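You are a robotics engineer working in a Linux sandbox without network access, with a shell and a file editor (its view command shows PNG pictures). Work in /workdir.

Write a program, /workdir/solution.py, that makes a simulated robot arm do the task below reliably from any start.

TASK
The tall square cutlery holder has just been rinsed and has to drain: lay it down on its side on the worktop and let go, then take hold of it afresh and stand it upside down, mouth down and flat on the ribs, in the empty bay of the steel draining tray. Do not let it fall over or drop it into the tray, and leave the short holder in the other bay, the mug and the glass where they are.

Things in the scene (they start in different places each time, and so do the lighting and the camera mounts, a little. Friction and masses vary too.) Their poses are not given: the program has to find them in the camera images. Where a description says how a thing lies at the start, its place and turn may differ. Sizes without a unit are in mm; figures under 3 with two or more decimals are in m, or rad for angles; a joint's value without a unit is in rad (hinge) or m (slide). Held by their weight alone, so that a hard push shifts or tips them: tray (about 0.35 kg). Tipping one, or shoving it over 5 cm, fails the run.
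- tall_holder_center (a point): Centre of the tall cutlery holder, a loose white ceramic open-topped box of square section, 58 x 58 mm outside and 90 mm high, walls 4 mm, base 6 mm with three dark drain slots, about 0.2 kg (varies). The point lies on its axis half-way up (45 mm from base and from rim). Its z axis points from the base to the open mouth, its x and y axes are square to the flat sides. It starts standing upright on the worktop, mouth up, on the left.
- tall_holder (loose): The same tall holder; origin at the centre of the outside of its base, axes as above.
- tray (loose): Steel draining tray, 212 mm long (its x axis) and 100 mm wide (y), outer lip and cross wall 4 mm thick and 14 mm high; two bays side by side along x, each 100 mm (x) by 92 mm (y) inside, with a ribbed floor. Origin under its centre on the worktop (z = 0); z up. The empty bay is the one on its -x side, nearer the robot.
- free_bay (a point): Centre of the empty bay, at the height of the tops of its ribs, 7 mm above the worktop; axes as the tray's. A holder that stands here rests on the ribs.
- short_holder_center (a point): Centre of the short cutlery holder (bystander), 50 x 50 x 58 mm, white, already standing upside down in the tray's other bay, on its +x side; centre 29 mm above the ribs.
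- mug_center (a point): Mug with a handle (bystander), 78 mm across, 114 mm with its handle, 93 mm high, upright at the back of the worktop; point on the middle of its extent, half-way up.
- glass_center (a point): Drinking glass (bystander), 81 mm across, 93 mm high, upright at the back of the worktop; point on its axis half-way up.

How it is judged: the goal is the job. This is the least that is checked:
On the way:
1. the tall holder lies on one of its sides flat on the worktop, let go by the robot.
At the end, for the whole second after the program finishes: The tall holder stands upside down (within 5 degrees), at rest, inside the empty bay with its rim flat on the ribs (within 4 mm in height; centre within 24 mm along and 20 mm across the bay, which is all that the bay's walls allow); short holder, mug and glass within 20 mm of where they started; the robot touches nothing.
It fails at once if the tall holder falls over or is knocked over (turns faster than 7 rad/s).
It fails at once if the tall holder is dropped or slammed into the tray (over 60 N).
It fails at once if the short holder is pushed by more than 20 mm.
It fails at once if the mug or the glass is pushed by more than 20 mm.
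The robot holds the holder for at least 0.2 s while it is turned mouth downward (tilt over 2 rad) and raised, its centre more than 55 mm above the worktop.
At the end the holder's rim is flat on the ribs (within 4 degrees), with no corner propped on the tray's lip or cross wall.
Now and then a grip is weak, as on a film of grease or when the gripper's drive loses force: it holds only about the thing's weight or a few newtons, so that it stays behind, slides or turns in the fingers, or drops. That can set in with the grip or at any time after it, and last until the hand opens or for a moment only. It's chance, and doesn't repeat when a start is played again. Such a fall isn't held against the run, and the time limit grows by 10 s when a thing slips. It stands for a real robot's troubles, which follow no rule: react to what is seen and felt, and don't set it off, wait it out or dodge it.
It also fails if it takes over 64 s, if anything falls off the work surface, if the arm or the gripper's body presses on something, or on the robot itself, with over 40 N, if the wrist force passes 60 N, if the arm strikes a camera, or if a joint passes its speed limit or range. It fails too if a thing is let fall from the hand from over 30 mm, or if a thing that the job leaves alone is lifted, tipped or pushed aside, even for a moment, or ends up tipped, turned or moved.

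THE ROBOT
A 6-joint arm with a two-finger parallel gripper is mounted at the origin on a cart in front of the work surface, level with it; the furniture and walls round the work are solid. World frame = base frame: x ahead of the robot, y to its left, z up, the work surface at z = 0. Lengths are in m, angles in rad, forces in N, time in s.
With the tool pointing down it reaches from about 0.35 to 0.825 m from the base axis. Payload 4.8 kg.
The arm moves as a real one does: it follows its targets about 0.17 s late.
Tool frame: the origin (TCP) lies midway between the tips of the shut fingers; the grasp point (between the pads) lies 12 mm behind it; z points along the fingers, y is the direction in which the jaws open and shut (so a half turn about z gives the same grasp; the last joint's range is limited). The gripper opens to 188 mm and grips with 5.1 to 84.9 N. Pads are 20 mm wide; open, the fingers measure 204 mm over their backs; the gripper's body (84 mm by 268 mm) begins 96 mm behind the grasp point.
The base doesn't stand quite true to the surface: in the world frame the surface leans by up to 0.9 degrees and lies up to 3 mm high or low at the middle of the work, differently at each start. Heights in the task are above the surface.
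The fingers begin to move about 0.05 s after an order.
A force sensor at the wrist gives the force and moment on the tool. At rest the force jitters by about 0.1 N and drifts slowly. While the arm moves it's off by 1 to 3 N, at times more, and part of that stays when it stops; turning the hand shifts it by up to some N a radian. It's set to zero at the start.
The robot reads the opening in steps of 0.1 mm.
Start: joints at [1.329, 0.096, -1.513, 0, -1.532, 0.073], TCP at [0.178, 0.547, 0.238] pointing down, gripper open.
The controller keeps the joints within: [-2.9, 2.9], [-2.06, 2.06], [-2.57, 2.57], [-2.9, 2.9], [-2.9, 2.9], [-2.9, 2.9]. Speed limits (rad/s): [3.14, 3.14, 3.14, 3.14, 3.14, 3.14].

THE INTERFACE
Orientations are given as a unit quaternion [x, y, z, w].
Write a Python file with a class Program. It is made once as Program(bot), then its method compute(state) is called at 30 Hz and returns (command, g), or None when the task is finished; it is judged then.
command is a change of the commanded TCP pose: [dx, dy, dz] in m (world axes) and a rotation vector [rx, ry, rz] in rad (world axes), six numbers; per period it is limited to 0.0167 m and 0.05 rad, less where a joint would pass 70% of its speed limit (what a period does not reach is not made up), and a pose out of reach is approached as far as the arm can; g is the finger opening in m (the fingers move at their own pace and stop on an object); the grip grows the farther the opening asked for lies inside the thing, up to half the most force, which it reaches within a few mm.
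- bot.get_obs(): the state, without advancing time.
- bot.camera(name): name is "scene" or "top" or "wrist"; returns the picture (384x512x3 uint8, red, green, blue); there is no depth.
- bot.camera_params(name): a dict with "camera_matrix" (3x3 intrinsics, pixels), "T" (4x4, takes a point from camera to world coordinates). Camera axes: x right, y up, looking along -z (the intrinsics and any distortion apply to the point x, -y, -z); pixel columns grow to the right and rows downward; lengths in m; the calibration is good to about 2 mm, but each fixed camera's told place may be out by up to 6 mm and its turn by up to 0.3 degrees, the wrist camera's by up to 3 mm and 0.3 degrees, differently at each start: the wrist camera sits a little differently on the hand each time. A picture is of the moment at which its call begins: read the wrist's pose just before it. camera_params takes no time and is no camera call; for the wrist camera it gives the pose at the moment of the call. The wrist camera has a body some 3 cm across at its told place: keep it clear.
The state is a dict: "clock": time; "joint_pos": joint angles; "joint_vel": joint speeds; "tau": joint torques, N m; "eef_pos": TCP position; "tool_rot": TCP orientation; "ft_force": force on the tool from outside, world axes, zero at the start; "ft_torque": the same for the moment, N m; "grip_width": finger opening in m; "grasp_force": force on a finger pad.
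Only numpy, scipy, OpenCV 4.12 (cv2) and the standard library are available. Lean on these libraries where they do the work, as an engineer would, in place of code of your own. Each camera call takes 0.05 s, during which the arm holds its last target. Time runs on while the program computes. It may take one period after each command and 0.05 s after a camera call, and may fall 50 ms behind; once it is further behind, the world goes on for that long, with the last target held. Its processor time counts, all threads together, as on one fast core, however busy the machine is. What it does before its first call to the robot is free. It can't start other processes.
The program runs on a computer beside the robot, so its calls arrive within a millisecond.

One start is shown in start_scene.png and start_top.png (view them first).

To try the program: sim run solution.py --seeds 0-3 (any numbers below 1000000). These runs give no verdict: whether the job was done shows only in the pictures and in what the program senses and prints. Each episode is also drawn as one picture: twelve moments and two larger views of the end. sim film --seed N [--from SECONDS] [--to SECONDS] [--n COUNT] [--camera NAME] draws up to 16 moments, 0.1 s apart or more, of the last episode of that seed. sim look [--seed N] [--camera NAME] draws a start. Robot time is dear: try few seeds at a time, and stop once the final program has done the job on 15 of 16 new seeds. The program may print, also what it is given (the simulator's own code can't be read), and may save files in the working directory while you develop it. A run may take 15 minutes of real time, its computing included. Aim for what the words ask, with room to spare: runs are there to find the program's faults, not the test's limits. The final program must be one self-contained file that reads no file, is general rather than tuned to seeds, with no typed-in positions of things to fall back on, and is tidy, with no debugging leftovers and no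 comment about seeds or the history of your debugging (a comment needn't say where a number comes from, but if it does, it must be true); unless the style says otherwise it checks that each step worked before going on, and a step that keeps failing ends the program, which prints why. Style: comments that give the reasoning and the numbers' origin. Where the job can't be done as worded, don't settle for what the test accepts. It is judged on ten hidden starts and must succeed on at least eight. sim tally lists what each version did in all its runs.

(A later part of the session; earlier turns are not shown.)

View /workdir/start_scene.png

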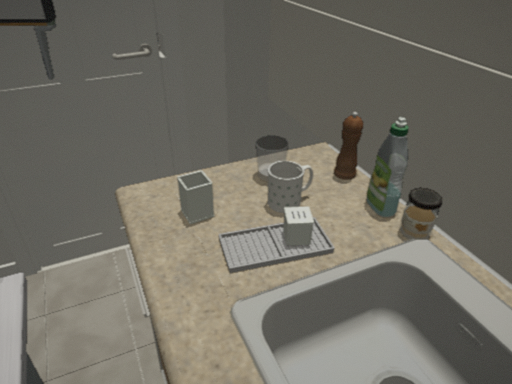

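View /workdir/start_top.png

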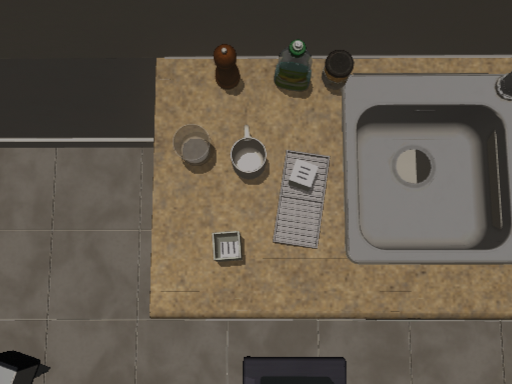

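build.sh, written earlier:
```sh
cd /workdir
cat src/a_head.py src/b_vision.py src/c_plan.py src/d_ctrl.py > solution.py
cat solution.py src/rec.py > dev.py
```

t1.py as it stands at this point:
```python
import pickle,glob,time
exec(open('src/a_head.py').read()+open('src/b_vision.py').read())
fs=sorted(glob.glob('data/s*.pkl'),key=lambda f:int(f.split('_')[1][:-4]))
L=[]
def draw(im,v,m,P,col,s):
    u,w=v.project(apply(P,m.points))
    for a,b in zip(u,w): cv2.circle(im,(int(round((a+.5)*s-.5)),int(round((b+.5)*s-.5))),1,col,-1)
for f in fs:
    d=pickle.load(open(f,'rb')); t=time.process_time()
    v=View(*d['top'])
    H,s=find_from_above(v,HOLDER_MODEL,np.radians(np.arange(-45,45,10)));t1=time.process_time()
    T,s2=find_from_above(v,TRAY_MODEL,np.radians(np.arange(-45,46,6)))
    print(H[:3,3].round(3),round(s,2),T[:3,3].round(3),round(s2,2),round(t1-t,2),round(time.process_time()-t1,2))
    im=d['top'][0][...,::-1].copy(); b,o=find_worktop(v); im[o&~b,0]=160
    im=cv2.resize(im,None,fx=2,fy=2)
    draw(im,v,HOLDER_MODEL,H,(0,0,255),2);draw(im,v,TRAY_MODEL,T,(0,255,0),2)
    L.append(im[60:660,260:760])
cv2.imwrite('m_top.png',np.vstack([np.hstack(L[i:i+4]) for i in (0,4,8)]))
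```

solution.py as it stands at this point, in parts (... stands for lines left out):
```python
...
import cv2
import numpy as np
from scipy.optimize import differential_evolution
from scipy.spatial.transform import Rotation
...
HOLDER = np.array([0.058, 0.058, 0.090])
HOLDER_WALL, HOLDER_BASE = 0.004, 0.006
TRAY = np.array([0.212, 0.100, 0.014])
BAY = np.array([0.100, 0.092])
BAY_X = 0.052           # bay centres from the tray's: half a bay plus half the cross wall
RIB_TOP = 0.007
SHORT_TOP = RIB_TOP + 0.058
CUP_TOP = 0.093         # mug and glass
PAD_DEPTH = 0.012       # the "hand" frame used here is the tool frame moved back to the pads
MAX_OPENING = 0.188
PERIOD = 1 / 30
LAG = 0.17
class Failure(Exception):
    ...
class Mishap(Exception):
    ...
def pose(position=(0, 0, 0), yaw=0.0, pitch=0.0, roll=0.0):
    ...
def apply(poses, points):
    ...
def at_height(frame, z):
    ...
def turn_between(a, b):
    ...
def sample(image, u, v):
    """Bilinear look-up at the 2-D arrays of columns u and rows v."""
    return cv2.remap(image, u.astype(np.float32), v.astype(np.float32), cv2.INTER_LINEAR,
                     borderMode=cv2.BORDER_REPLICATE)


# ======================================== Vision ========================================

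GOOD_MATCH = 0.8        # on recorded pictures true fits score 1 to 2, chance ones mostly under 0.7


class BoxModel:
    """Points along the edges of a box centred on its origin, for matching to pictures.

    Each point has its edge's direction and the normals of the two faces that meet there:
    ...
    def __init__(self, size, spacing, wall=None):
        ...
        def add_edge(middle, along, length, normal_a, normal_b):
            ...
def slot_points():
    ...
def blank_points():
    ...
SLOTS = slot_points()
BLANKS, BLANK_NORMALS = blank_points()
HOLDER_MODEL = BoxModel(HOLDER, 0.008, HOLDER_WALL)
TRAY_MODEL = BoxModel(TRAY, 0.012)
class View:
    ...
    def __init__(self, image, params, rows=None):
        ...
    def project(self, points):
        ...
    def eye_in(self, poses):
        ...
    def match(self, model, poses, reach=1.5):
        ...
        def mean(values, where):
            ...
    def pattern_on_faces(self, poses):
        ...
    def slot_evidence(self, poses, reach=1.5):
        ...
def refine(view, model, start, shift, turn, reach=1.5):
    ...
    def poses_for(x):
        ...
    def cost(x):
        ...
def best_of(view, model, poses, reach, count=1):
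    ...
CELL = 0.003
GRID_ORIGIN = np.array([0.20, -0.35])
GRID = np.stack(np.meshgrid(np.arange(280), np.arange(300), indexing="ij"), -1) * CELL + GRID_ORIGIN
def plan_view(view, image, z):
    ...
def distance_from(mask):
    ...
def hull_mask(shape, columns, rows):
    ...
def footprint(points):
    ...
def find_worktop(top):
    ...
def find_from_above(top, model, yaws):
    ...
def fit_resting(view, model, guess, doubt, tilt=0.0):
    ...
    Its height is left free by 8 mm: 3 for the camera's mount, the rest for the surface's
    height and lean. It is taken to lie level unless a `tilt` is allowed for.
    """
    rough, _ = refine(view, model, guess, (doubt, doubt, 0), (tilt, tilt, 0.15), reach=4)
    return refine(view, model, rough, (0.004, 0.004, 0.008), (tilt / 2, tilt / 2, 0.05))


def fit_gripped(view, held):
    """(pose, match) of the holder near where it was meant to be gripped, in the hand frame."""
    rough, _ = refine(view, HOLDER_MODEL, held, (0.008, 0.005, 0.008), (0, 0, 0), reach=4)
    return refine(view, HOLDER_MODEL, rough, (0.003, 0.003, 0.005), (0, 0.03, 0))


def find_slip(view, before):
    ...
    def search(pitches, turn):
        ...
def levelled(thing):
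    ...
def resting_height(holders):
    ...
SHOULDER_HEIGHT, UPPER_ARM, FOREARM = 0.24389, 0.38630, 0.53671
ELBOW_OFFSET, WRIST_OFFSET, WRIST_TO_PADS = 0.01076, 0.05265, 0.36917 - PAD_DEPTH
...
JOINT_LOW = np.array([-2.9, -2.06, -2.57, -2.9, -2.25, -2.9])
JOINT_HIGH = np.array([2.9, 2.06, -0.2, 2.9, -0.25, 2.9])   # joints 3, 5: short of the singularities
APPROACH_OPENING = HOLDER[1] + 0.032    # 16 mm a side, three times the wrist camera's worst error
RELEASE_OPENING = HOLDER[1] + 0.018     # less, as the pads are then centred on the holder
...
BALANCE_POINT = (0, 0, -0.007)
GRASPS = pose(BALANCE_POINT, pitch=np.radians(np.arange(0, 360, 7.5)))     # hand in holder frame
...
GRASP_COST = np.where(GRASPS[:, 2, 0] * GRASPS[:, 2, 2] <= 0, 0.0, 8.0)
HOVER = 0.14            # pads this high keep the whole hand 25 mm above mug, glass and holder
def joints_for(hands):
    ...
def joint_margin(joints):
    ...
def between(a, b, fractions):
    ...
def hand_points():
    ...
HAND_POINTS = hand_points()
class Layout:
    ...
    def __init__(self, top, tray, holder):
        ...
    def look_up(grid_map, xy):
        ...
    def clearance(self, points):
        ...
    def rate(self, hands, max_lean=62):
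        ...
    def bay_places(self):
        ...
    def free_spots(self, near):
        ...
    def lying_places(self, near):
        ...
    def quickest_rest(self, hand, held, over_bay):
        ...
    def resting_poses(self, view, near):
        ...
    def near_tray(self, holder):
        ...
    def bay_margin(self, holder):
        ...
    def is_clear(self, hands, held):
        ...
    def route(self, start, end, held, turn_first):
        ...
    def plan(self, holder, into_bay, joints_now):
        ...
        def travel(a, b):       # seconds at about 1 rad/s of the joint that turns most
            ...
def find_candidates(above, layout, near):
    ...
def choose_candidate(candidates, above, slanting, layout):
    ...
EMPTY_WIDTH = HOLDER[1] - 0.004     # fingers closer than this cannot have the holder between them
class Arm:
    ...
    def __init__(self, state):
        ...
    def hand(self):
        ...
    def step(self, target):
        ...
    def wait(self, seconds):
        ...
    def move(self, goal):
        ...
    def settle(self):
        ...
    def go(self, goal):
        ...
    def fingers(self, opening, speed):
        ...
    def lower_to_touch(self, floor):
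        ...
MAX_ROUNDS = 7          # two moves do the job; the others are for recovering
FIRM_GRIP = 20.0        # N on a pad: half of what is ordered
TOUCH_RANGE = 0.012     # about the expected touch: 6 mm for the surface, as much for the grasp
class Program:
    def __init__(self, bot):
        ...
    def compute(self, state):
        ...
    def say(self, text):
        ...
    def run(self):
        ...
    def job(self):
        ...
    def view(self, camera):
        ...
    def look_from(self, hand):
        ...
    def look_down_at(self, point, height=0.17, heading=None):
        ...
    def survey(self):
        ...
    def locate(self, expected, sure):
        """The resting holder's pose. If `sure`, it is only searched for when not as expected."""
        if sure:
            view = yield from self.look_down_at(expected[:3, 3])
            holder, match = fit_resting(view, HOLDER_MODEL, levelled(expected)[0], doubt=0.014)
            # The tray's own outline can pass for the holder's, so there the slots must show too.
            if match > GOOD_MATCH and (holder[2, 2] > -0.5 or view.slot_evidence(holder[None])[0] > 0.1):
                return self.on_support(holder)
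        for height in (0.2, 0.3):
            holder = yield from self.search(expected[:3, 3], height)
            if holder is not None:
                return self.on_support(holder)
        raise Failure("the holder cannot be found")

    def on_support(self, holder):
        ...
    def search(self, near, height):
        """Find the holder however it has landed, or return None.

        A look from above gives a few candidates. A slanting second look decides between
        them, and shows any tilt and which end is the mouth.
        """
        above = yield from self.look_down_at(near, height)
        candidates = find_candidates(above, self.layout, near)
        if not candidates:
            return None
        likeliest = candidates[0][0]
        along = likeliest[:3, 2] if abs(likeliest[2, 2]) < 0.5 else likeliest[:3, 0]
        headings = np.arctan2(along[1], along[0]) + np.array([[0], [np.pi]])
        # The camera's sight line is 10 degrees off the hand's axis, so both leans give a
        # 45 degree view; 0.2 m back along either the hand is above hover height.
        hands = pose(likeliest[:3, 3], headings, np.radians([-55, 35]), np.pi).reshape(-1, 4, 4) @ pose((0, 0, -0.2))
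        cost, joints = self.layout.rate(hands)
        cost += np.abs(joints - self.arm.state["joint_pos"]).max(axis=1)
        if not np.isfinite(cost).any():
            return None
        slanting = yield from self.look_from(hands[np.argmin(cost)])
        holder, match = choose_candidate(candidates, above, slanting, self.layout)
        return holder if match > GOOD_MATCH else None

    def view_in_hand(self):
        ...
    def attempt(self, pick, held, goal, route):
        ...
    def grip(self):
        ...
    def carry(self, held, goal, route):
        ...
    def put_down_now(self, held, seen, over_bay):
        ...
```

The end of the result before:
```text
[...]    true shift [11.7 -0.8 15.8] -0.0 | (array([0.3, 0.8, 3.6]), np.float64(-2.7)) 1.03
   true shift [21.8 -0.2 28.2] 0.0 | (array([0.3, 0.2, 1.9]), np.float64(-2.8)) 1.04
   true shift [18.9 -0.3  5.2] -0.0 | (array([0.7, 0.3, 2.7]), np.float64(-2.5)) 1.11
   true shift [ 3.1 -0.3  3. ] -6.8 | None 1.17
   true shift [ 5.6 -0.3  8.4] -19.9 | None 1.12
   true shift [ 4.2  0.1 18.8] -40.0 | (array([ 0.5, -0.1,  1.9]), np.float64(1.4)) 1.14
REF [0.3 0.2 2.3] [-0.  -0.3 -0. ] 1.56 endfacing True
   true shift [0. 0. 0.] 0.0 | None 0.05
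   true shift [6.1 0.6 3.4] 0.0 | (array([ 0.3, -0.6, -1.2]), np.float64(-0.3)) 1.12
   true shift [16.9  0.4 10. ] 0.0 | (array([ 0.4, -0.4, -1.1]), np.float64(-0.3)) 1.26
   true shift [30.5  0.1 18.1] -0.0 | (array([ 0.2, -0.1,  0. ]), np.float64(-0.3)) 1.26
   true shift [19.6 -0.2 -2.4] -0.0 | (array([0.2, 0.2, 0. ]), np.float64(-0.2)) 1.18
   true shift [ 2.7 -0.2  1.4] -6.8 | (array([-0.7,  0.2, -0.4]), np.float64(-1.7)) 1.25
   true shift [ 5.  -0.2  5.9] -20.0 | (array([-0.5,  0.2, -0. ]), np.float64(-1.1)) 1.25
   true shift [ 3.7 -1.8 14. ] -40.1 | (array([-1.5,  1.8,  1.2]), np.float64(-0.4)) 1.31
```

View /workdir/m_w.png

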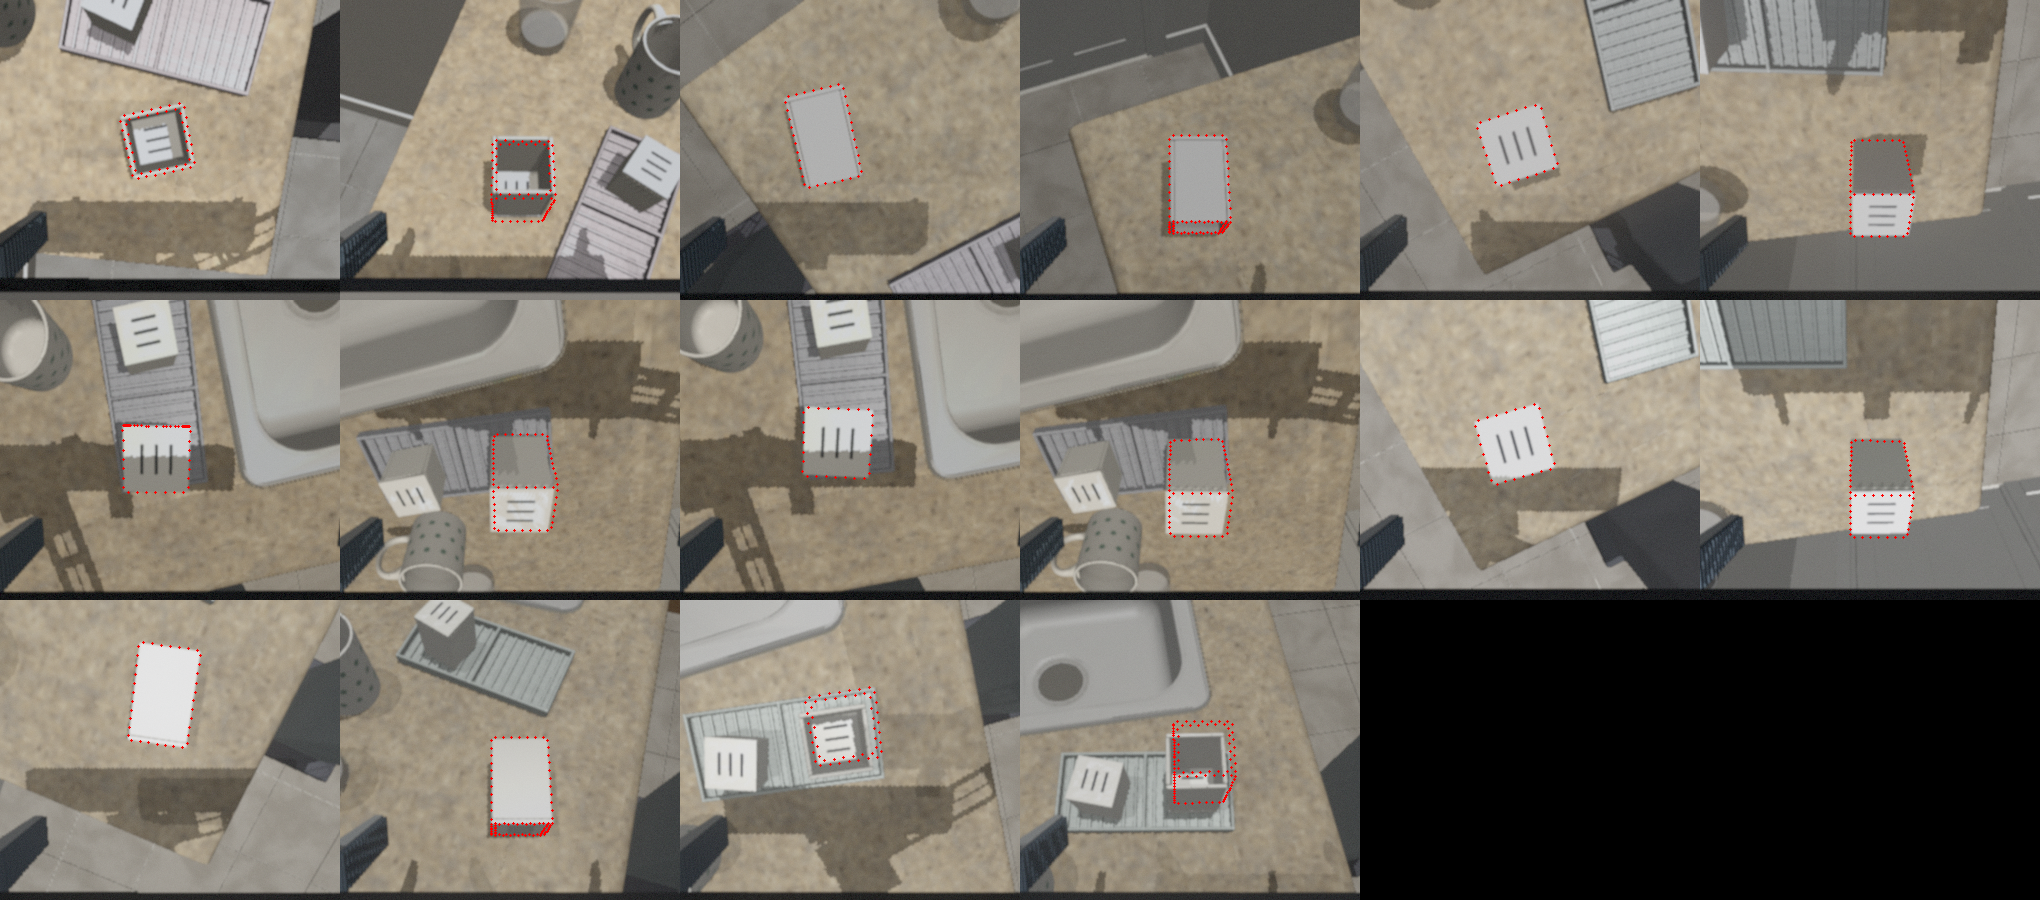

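```bash
cd /workdir; python3 - <<'E'
s=open('src/d_ctrl.py').read()
old=s[s.index("            # The tray's own outline can pass"):s.index("                return self.on_support(holder)")]
s=s.replace(old,"            if is_convincing(view, holder, match):\n")
s=s.replace("return holder if match > GOOD_MATCH else None","return holder if is_convincing(above, holder, match) else None")
open('src/d_ctrl.py','w').write(s)
s=open('src/b_vision.py').read()
s=s.replace('''def fit_gripped''','''def is_convincing(above, holder, match):
    """Whether a fit is the holder. Mouth down on the steel its outline has little contrast,
    so there the slots decide: they score 0.4 to 0.5 when seen from above."""
    if holder[2, 2] < -0.5:
        return match > 0.6 and above.slot_evidence(holder[None])[0] > 0.2
    return match > GOOD_MATCH


def fit_gripped''')
s=s.replace("true fits score 1 to 2, chance ones mostly under 0.7","true fits mostly score 1 to 2, chance ones up to 0.7")
open('src/b_vision.py','w').write(s)
E
sh build.sh; cat solution.py | sed -n '/^class Arm/,$p'; sim run dev.py --seeds 100-105
```

```text
class Arm:
    """Motions as generators that yield one command per control period."""

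    def __init__(self, state):
        self.state = state
        self.target = self.hand()
        self.opening = MAX_OPENING
        self.holding = False    # whether the holder should be between the fingers
        self.guarded = False    # whether an unexpected force stops the motion

    def hand(self):
        frame = pose(self.state["eef_pos"])
        frame[:3, :3] = Rotation.from_quat(self.state["tool_rot"]).as_matrix()
        return frame @ pose((0, 0, -PAD_DEPTH))

    def step(self, target):
        tip = pose((0, 0, PAD_DEPTH))
        command = np.r_[(target @ tip - self.target @ tip)[:3, 3], turn_between(self.target, target)]
        self.target = target
        yield command, self.opening
        if self.holding and self.state["grip_width"] < EMPTY_WIDTH:
            raise Mishap("the holder is not between the fingers")
        # Setting down takes about 10 N; twice that means that something is in the way.
        if self.guarded and np.linalg.norm(self.state["ft_force"]) > 22:
            raise Mishap("the hand ran into something")

    def wait(self, seconds):
        for _ in range(round(seconds / PERIOD)):
            yield from self.step(self.target)

    def move(self, goal):
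        """Smoothly to a hand pose, without waiting for the arm to catch up."""
        start, fractions = self.target, np.linspace(0, 1, 31)
        path = between(start, goal, fractions)
        rotations = Rotation.from_matrix(path[:, :3, :3])
        # Time for each piece of the path at 0.35 m/s, 1.2 rad/s and 1.7 rad/s a joint: at most
        # 80% of where the controller would clip, since what it clips is never made up.
        times = np.max([np.linalg.norm(np.diff(path[:, :3, 3], axis=0), axis=1) / 0.35,
                        (rotations[1:] * rotations[:-1].inv()).magnitude() / 1.2,
                        np.abs(np.diff(joints_for(path), axis=0)).max(axis=1) / 1.7], axis=0)
        clock = np.r_[0, np.cumsum(times + 1e-6)]
        # Smoothing over 0.5 s keeps the acceleration near 1.4 m/s2, a small load on the grip.
        pace = np.convolve(np.ones(int(np.ceil(clock[-1] / PERIOD))), np.hanning(16)[1:-1])
        for target in between(start, goal, np.interp(np.cumsum(pace) / pace.sum(), clock / clock[-1], fractions)):
            yield from self.step(target)

    def settle(self):
        """Wait until the arm has caught up and is still."""
        yield from self.wait(LAG)
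        for _ in range(round(1.0 / PERIOD)):
            if np.abs(self.state["joint_vel"]).max() < 0.015:
                break
            yield from self.step(self.target)

    def go(self, goal):
        yield from self.move(goal)
        yield from self.settle()

    def fingers(self, opening, speed):
        """Ramp the ordered opening at `speed` and wait for the fingers to stop."""
        while self.opening != opening:
            gap = opening - self.opening
            self.opening = opening if abs(gap) <= speed * PERIOD else self.opening + np.sign(gap) * speed * PERIOD
            yield from self.step(self.target)
        yield from self.wait(0.2)

    def lower_to_touch(self, floor):
        """Creep down, at most to the height `floor`, until the load is carried; says whether it was.

        The arm gives about 1 mm for 5 N, so at 18 mm/s its lag could add 15 N; the target is
        taken back by that lag at the touch. The 4 N threshold is twice the holder's weight,
        and is measured from the reading at rest because the sensor's zero wanders.
        """
        speed, forces = 0.018, []
        yield from self.settle()
        for _ in range(3):
            yield from self.step(self.target)
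            forces.append(self.state["ft_force"][2])
        while self.target[2, 3] > floor:
            yield from self.step(at_height(self.target, self.target[2, 3] - speed * PERIOD))
            if self.state["ft_force"][2] - np.mean(forces) > 4.0:
                yield from self.step(at_height(self.target, self.target[2, 3] + speed * LAG))
                yield from self.wait(LAG)
                return True
        yield from self.wait(LAG)
        return False


# ======================================= The job ========================================

MAX_ROUNDS = 7          # two moves do the job; the others are for recovering
FIRM_GRIP = 20.0        # N on a pad: half of what is ordered
TOUCH_RANGE = 0.012     # about the expected touch: 6 mm for the surface, as much for the grasp


class Program:
    def __init__(self, bot):
        self.bot = bot
        self.arm = Arm(bot.get_obs())
        self.layout = None
        self.camera_on_hand = None
        self.script = self.run()

    def compute(self, state):
        self.arm.state = state
        return next(self.script, None)

    def say(self, text):
        print(f"[{self.arm.state['clock']:4.1f} s] {text}")

    def run(self):
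        try:
            yield from self.job()
        except Failure as why:
            self.say(f"Stopped: {why}.")

    def job(self):
        holder = yield from self.survey()
        sure, has_lain = True, False
        for _ in range(MAX_ROUNDS):
            holder = yield from self.locate(holder, sure)
            if not has_lain and abs(holder[2, 2]) < 0.05 and not self.layout.near_tray(holder):
                has_lain = True
                self.say("The holder lies on its side on the worktop.")
            # A holder that came to rest by itself must be well clear of the walls to count,
            # because a slight tilt from being propped on one is hard to see.
            if (has_lain and holder[2, 2] < -np.cos(np.radians(3))
                    and self.layout.bay_margin(holder) > (0.002 if sure else 0.008)):
                self.say("Done: the holder stands upside down in the bay.")
                return
            joints = self.arm.state["joint_pos"]
            plan = has_lain and self.layout.plan(holder, True, joints) or self.layout.plan(holder, False, joints)
            if not plan:
                raise Failure("there is no way to take the holder without touching something else")
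            holder, sure = yield from self.attempt(*plan)
        raise Failure(f"the holder is still not in the bay after {MAX_ROUNDS} moves")

    # ---- Looking ----

    def view(self, camera):
        params = self.bot.camera_params(camera)
        # The gripper's body fills the wrist picture from row 292 down.
        return View(self.bot.camera(camera), params, rows=292 if camera == "wrist" else None)

    def look_from(self, hand):
        yield from self.arm.go(hand)
        # Commands are changes, so any offset between order and arm would stay; drop it here.
        self.arm.target = self.arm.hand()
        return self.view("wrist")

    def look_down_at(self, point, height=0.17, heading=None):
        """A wrist picture from above, by default keeping the hand's heading as far as joint 6 may."""
        if heading is None:
            heading = self.arm.state["joint_pos"][0] - self.arm.state["joint_pos"][5]
        bearing = np.arctan2(point[1], point[0])
        hand = pose((0, 0, height), np.clip(heading, bearing - 2.5, bearing + 2.5), roll=np.pi)
        # Nearly under the camera (65 mm along the hand's x, -24 along y) is the middle of its free view.
        hand[:2, 3] = point[:2] - hand[:2, :3] @ (0.05, -0.024, 0)
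        self.arm.opening = MAX_OPENING      # gets the fingers out of the picture
        return (yield from self.look_from(hand))

    def survey(self):
        """Map the worktop and return the holder's rough pose."""
        top = self.view("top")
        holder, holder_match = find_from_above(top, HOLDER_MODEL, np.radians(np.arange(-45, 45, 10)))
        # The tray's x axis points away from the robot, since its empty bay is the nearer one.
        rough_tray, tray_match = find_from_above(top, TRAY_MODEL, np.radians(np.arange(-60, 61, 6)))
        if min(holder_match, tray_match) < GOOD_MATCH:
            raise Failure("the holder and the tray cannot both be found in the top picture")
        view = yield from self.look_down_at(rough_tray[:3, 3], heading=0.0)
        tray, match = fit_resting(view, TRAY_MODEL, rough_tray, doubt=0.02)
        if match < GOOD_MATCH:
            raise Failure("the wrist camera does not see the tray where the top camera does")
        tray[2, 3] = TRAY[2] / 2      # one picture shows its height less well than it is known
        # The top camera's calibration may be 13 mm out at the worktop, the wrist camera's
        # 5 mm: the difference at the tray corrects everything else seen from the top.
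        correction = (tray - rough_tray)[:2, 3]
        top.frame[:2, 3] += correction
        holder[:2, 3] += correction
        self.layout = Layout(top, tray, holder)
        return holder

    def locate(self, expected, sure):
        """The resting holder's pose. If `sure`, it is only searched for when not as expected."""
        if sure:
            view = yield from self.look_down_at(expected[:3, 3])
            holder, match = fit_resting(view, HOLDER_MODEL, levelled(expected)[0], doubt=0.014)
            if is_convincing(view, holder, match):
                return self.on_support(holder)
        for height in (0.2, 0.3):
            holder = yield from self.search(expected[:3, 3], height)
            if holder is not None:
                return self.on_support(holder)
        raise Failure("the holder cannot be found")

    def on_support(self, holder):
        """On the worktop the holder's height is known better than one picture shows it."""
        return holder if self.layout.near_tray(holder) else at_height(holder, resting_height(holder))

    def search(self, near, height):
        """Find the holder however it has landed, or return None.

        A look from above gives a few candidates. A slanting second look decides between
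        them, and shows any tilt and which end is the mouth.
        """
        above = yield from self.look_down_at(near, height)
        candidates = find_candidates(above, self.layout, near)
        if not candidates:
            return None
        likeliest = candidates[0][0]
        along = likeliest[:3, 2] if abs(likeliest[2, 2]) < 0.5 else likeliest[:3, 0]
        headings = np.arctan2(along[1], along[0]) + np.array([[0], [np.pi]])
        # The camera's sight line is 10 degrees off the hand's axis, so both leans give a
        # 45 degree view; 0.2 m back along either the hand is above hover height.
        hands = pose(likeliest[:3, 3], headings, np.radians([-55, 35]), np.pi).reshape(-1, 4, 4) @ pose((0, 0, -0.2))
        cost, joints = self.layout.rate(hands)
        cost += np.abs(joints - self.arm.state["joint_pos"]).max(axis=1)
        if not np.isfinite(cost).any():
            return None
        slanting = yield from self.look_from(hands[np.argmin(cost)])
        holder, match = choose_candidate(candidates, above, slanting, self.layout)
        return holder if is_convincing(above, holder, match) else None

    def view_in_hand(self):
        view = self.view("wrist")
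        view.frame = self.camera_on_hand
        return view

    # ---- Handling ----

    def attempt(self, pick, held, goal, route):
        """One move. Returns where the holder should now be, and whether all went to plan."""
        arm = self.arm
        arm.opening = APPROACH_OPENING
        yield from arm.move(at_height(pick, HOVER))
        try:
            arm.guarded = True
            yield from arm.go(pick)
            held, sure = yield from self.carry(held, goal, route)
        except Mishap as what:
            self.say(f"Mishap: {what}.")
            aloft = arm.holding and arm.state["grip_width"] > EMPTY_WIDTH
            arm.guarded = arm.holding = sure = False
            yield from arm.step(arm.hand())     # stop pushing on
            if aloft:
                yield from arm.lower_to_touch(HOLDER[0] / 2 - 0.005)
        arm.guarded = arm.holding = False
        holder = arm.hand() @ held
        if arm.state["grip_width"] > EMPTY_WIDTH:
            yield from arm.fingers(max(RELEASE_OPENING, arm.opening), 0.07)
        yield from arm.move(at_height(arm.target, max(HOVER, arm.target[2, 3])))
        return holder, sure

    def grip(self):
        """Shut the fingers on the holder, taking hold anew if the grip does not feel firm."""
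        arm = self.arm
        for _ in range(4):
            # Slowly, so that a finger that arrives first nudges the holder without tipping it.
            # Ordering 8 mm less than its width gives the full 42 N.
            yield from arm.fingers(HOLDER[1] - 0.008, 0.07)
            if arm.state["grip_width"] < EMPTY_WIDTH:
                raise Mishap("the fingers shut on nothing")
            if arm.state["grip_width"] > HOLDER[1] + 0.0035:    # 20 mm pads on it 8 degrees askew
                raise Mishap("the holder is jammed askew between the fingers")
            if arm.state["grasp_force"] > FIRM_GRIP:
                arm.holding = True
                return
            self.say("The grip is not firm.")
            yield from arm.fingers(RELEASE_OPENING, 0.07)
        raise Mishap("no firm grip could be had")

    def carry(self, held, goal, route):
        """Grip the holder, take it along the route and set it down, checking it at every stop.

        Returns its pose in the hand, and whether it was set down without a slip.
        """
        arm = self.arm
        yield from self.grip()

        # How the holder looks in a good grip. Later pictures are compared with this and not
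        # with the plan, so that the error of the camera's mount cancels.
        self.camera_on_hand = np.linalg.inv(arm.hand()) @ self.bot.camera_params("wrist")["T"]
        view = self.view_in_hand()
        seen, match = fit_gripped(view, held)
        other_way = held @ pose(pitch=np.pi)
        if fit_gripped(view, other_way)[1] > match + 0.3:
            self.say("The holder's mouth is at the other end.")
            return other_way, True

        slid = 0.0
        for count, stop in enumerate(route + [None]):
            if stop is None:    # the last stop is just above the expected touch
                place = goal @ np.linalg.inv(held)
                yield from arm.move(at_height(place, place[2, 3] + TOUCH_RANGE))
            else:
                yield from arm.move(at_height(stop, stop[2, 3] + slid))
            yield from arm.wait(LAG)
            after = find_slip(self.view_in_hand(), seen)
            if after is not None:
                # As a distance at the holder's ends, some 50 mm from the pads.
                slid += np.linalg.norm((after - seen)[:3, 3]) + 0.05 * np.linalg.norm(turn_between(seen, after))
                held, seen = after @ np.linalg.inv(seen) @ held, after
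                self.say(f"The holder has slipped {1000 * slid:.0f} mm in the fingers.")
            # A small slip on the way is allowed for; after any other the grip is not trusted.
            if slid > 0.012 or arm.state["grasp_force"] < FIRM_GRIP or (stop is None and after is not None):
                self.say("The grip is weak; setting the holder down.")
                over_bay = count >= len(route) - 1 and self.layout.near_tray(goal)
                return (yield from self.put_down_now(held, seen, over_bay)), False
        touched = yield from arm.lower_to_touch(place[2, 3] - TOUCH_RANGE)
        return held, touched and find_slip(self.view_in_hand(), seen) is None

    def put_down_now(self, held, seen, over_bay):
        """Set down a holder whose grip cannot be trusted; returns its last pose in the hand."""
        arm, layout = self.arm, self.layout
        floor = HOLDER[0] / 2 - TOUCH_RANGE
        for _ in range(3):      # it may go on slipping while it is being levelled
            goal = layout.quickest_rest(arm.target, held, over_bay)
            if goal is None:
                break
            place = goal @ np.linalg.inv(held)
            floor = place[2, 3] - TOUCH_RANGE
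            sideways = np.linalg.norm((place - arm.target)[:2, 3])
            turn = np.linalg.norm(turn_between(arm.target, place))
            if sideways < 0.003 and turn < 0.05:
                break
            if sideways < 0.025 and turn < 0.3:
                # Small enough to do on the spot, once the holder is above the tray's lip.
                lift = place[2, 3] + TRAY[2] if over_bay else 0.0
                route = [at_height(hand, max(arm.target[2, 3], place[2, 3] + 0.004, lift)) for hand in (arm.target, place)]
            else:
                route = layout.route(arm.target, place, held, turn_first=False) or []
            for hand in route:
                yield from arm.move(hand)
            yield from arm.wait(LAG)
            after = find_slip(self.view_in_hand(), seen)
            if after is None:
                break
            held, seen = after @ np.linalg.inv(seen) @ held, after
        yield from arm.lower_to_touch(floor)
        return held
seed 100: ran (33.57 s, 2.56 s of it while the program computed)
  peaks (forces smoothed over 0.04 s; joint_speed as a share of its limit): {'wrist_N': 7.74, 'joint_speed': 0.54}
  printed:
          fit 1.21 d [-0.8  8.  -5.1] [ 0.   0.  -0.2] at [0.495 0.045 0.002] axis [0. 0. 1.]
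          fit 1.69 d [ 0.8  0.7 -2.5] [0.  0.  0.6] at [0.553 0.225 0.042] axis [0. 0. 1.]
          touch True 0.8 t 15.2
          fit 1.30 d [-3.3  5.5 -0.3] [ 0.   0.  -0.1] at [0.466 0.256 0.029] axis [ 0.5  -0.87 -0.  ]
    [18.4 s] The holder lies on its side on the worktop.
          touch True 1.9 t 29.6
          fit 1.03 d [ 4.2 -1.4 -4.1] [0.  0.  1.2] at [0.449 0.05  0.05 ] axis [ 0.  0. -1.]
          bay margin 11.0
    [32.2 s] Done: the holder stands upside down in the bay.
    /workdir/rec/r1927.pkl
seed 101: ran (36.48 s, 2.56 s of it while the program computed)
  peaks (forces smoothed over 0.04 s; joint_speed as a share of its limit): {'wrist_N': 7.03, 'joint_speed': 0.53}
  printed:
          fit 1.41 d [-6.1  0.6 -3.7] [0.  0.  0.2] at [0.589 0.045 0.003] axis [0. 0. 1.]
          fit 1.79 d [ 3.   0.3 -1.2] [0.  0.  1.1] at [0.649 0.254 0.044] axis [0. 0. 1.]
          touch True -1.9 t 16.6
          fit 1.55 d [-3.  2. -1.] [-0.  -0.   0.5] at [0.467 0.252 0.026] axis [ 0.77 -0.63  0.  ]
    [20.0 s] The holder lies on its side on the worktop.
          touch True -0.1 t 32.6
          fit 1.24 d [ 1.4 -0.3 -8. ] [ 0.   0.  -0.5] at [0.541 0.041 0.044] axis [ 0.  0. -1.]
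          bay margin 15.4
    [35.1 s] Done: the holder stands upside down in the bay.
    /workdir/rec/r1929.pkl
seed 102: ran (35.2 s, 2.02 s of it while the program computed)
  peaks (forces smoothed over 0.04 s; joint_speed as a share of its limit): {'wrist_N': 5.88, 'joint_speed': 0.53}
  printed:
          fit 1.38 d [-5.9 -1.  -8. ] [0.  0.  0.7] at [ 0.529  0.054 -0.001] axis [0. 0. 1.]
          fit 1.90 d [ 0.2 -3.4 -3.6] [0.  0.  1.9] at [0.598 0.229 0.041] axis [0. 0. 1.]
          touch True -0.7 t 15.8
          fit 1.45 d [ 1.  -1.  -2.5] [ 0.  -0.   0.4] at [0.441 0.25  0.026] axis [ 0.18 -0.98 -0.  ]
    [19.2 s] The holder lies on its side on the worktop.
          touch True -4.9 t 31.3
          fit 1.17 d [-0.6 -0.9 -1.6] [-0.   0.   0.1] at [0.478 0.059 0.045] axis [-0.  0. -1.]
          bay margin 16.4
    [33.9 s] Done: the holder stands upside down in the bay.
    /workdir/rec/r1933.pkl
seed 103: ran (34.16 s, 1.84 s of it while the program computed)
  peaks (forces smoothed over 0.04 s; joint_speed as a share of its limit): {'wrist_N': 9.53, 'joint_speed': 0.53}
  printed:
          fit 1.22 d [ -0.9 -12.3  -6.4] [0.  0.  0.6] at [0.516 0.014 0.001] axis [0. 0. 1.]
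          fit 1.73 d [-1.1 -1.3 -4. ] [0.  0.  2.2] at [0.652 0.121 0.041] axis [0. 0. 1.]
          touch True 0.9 t 15.4
          fit 1.39 d [-3.5  2.  -3.2] [-0.   0.   0.7] at [0.526 0.222 0.027] axis [ 0.51 -0.86  0.  ]
    [18.7 s] The holder lies on its side on the worktop.
          touch True -3.3 t 30.2
          fit 0.88 d [ 1.   0.2 -3.5] [-0.   0.  -0.4] at [0.467 0.024 0.045] axis [ 0.  0. -1.]
          bay margin 11.2
    [32.8 s] Done: the holder stands upside down in the bay.
    /workdir/rec/r1935.pkl
seed 104: ran (35.32 s, 3.63 s of it while the program computed)
  peaks (forces smoothed over 0.04 s; joint_speed as a share of its limit): {'wrist_N': 6.68, 'joint_speed': 0.54}
  printed:
          fit 1.05 d [ 6.2  0.6 -5.6] [0.  0.  0.8] at [0.524 0.042 0.001] axis [0. 0. 1.]
          fit 1.69 d [-2.  -1.3 -0.5] [0.  0.  0.2] at [0.492 0.19  0.045] axis [0. 0. 1.]
          touch True 0.5 t 15.4
          fit 1.50 d [0.6 0.7 2.3] [-0.  -0.   1.2] at [0.471 0.221 0.032] axis [-0.16 -0.99 -0.  ]
    [18.5 s] The holder lies on its side on the worktop.
          touch True 1.9 t 31.1
          fit 1.07 d [-3.6  1.  -2.9] [-0.   0.   0.6] at [0.473 0.054 0.051] axis [ 0.  0. -1.]
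          bay margin 15.6
    [34.0 s] Done: the holder stands upside down in the bay.
    /workdir/rec/r1966.pkl
seed 105: ran (35.31 s, 3.69 s of it while the program computed)
  peaks (forces smoothed over 0.04 s; joint_speed as a share of its limit): {'wrist_N': 9.2, 'joint_speed': 0.54}
  printed:
          fit 1.19 d [ -3.3 -13.5   0.8] [0.  0.  1.5] at [0.538 0.014 0.008] axis [0. 0. 1.]
          fit 1.77 d [-2.6  1.7  1.6] [0.  0.  1.1] at [0.454 0.146 0.047] axis [0. 0. 1.]
          touch True 1.6 t 15.2
          fit 1.43 d [-0.8 -5.5 -0.2] [-0.   0.   0.9] at [0.44  0.186 0.03 ] axis [ 0.19 -0.98  0.  ]
    [18.4 s] The holder lies on its side on the worktop.
          touch True 1.4 t 31.1
          fit 1.22 d [-4.7 -2.8  0.6] [ 0.  -0.   0.9] at [0.484 0.009 0.054] axis [-0. -0. -1.]
          bay margin 12.2
    [34.0 s] Done: the holder stands upside down in the bay.
    /workdir/rec/r1974.pkl
seed 100 drawn, picture: /workdir/pics/film_36_100.png
seed 101 drawn, picture: /workdir/pics/film_36_101.png
seed 102 drawn, picture: /workdir/pics/film_36_102.png
seed 103 drawn, picture: /workdir/pics/film_36_103.png
seed 104 drawn, picture: /workdir/pics/film_36_104.png
seed 105 drawn, picture: /workdir/pics/film_36_105.png
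6 run
```

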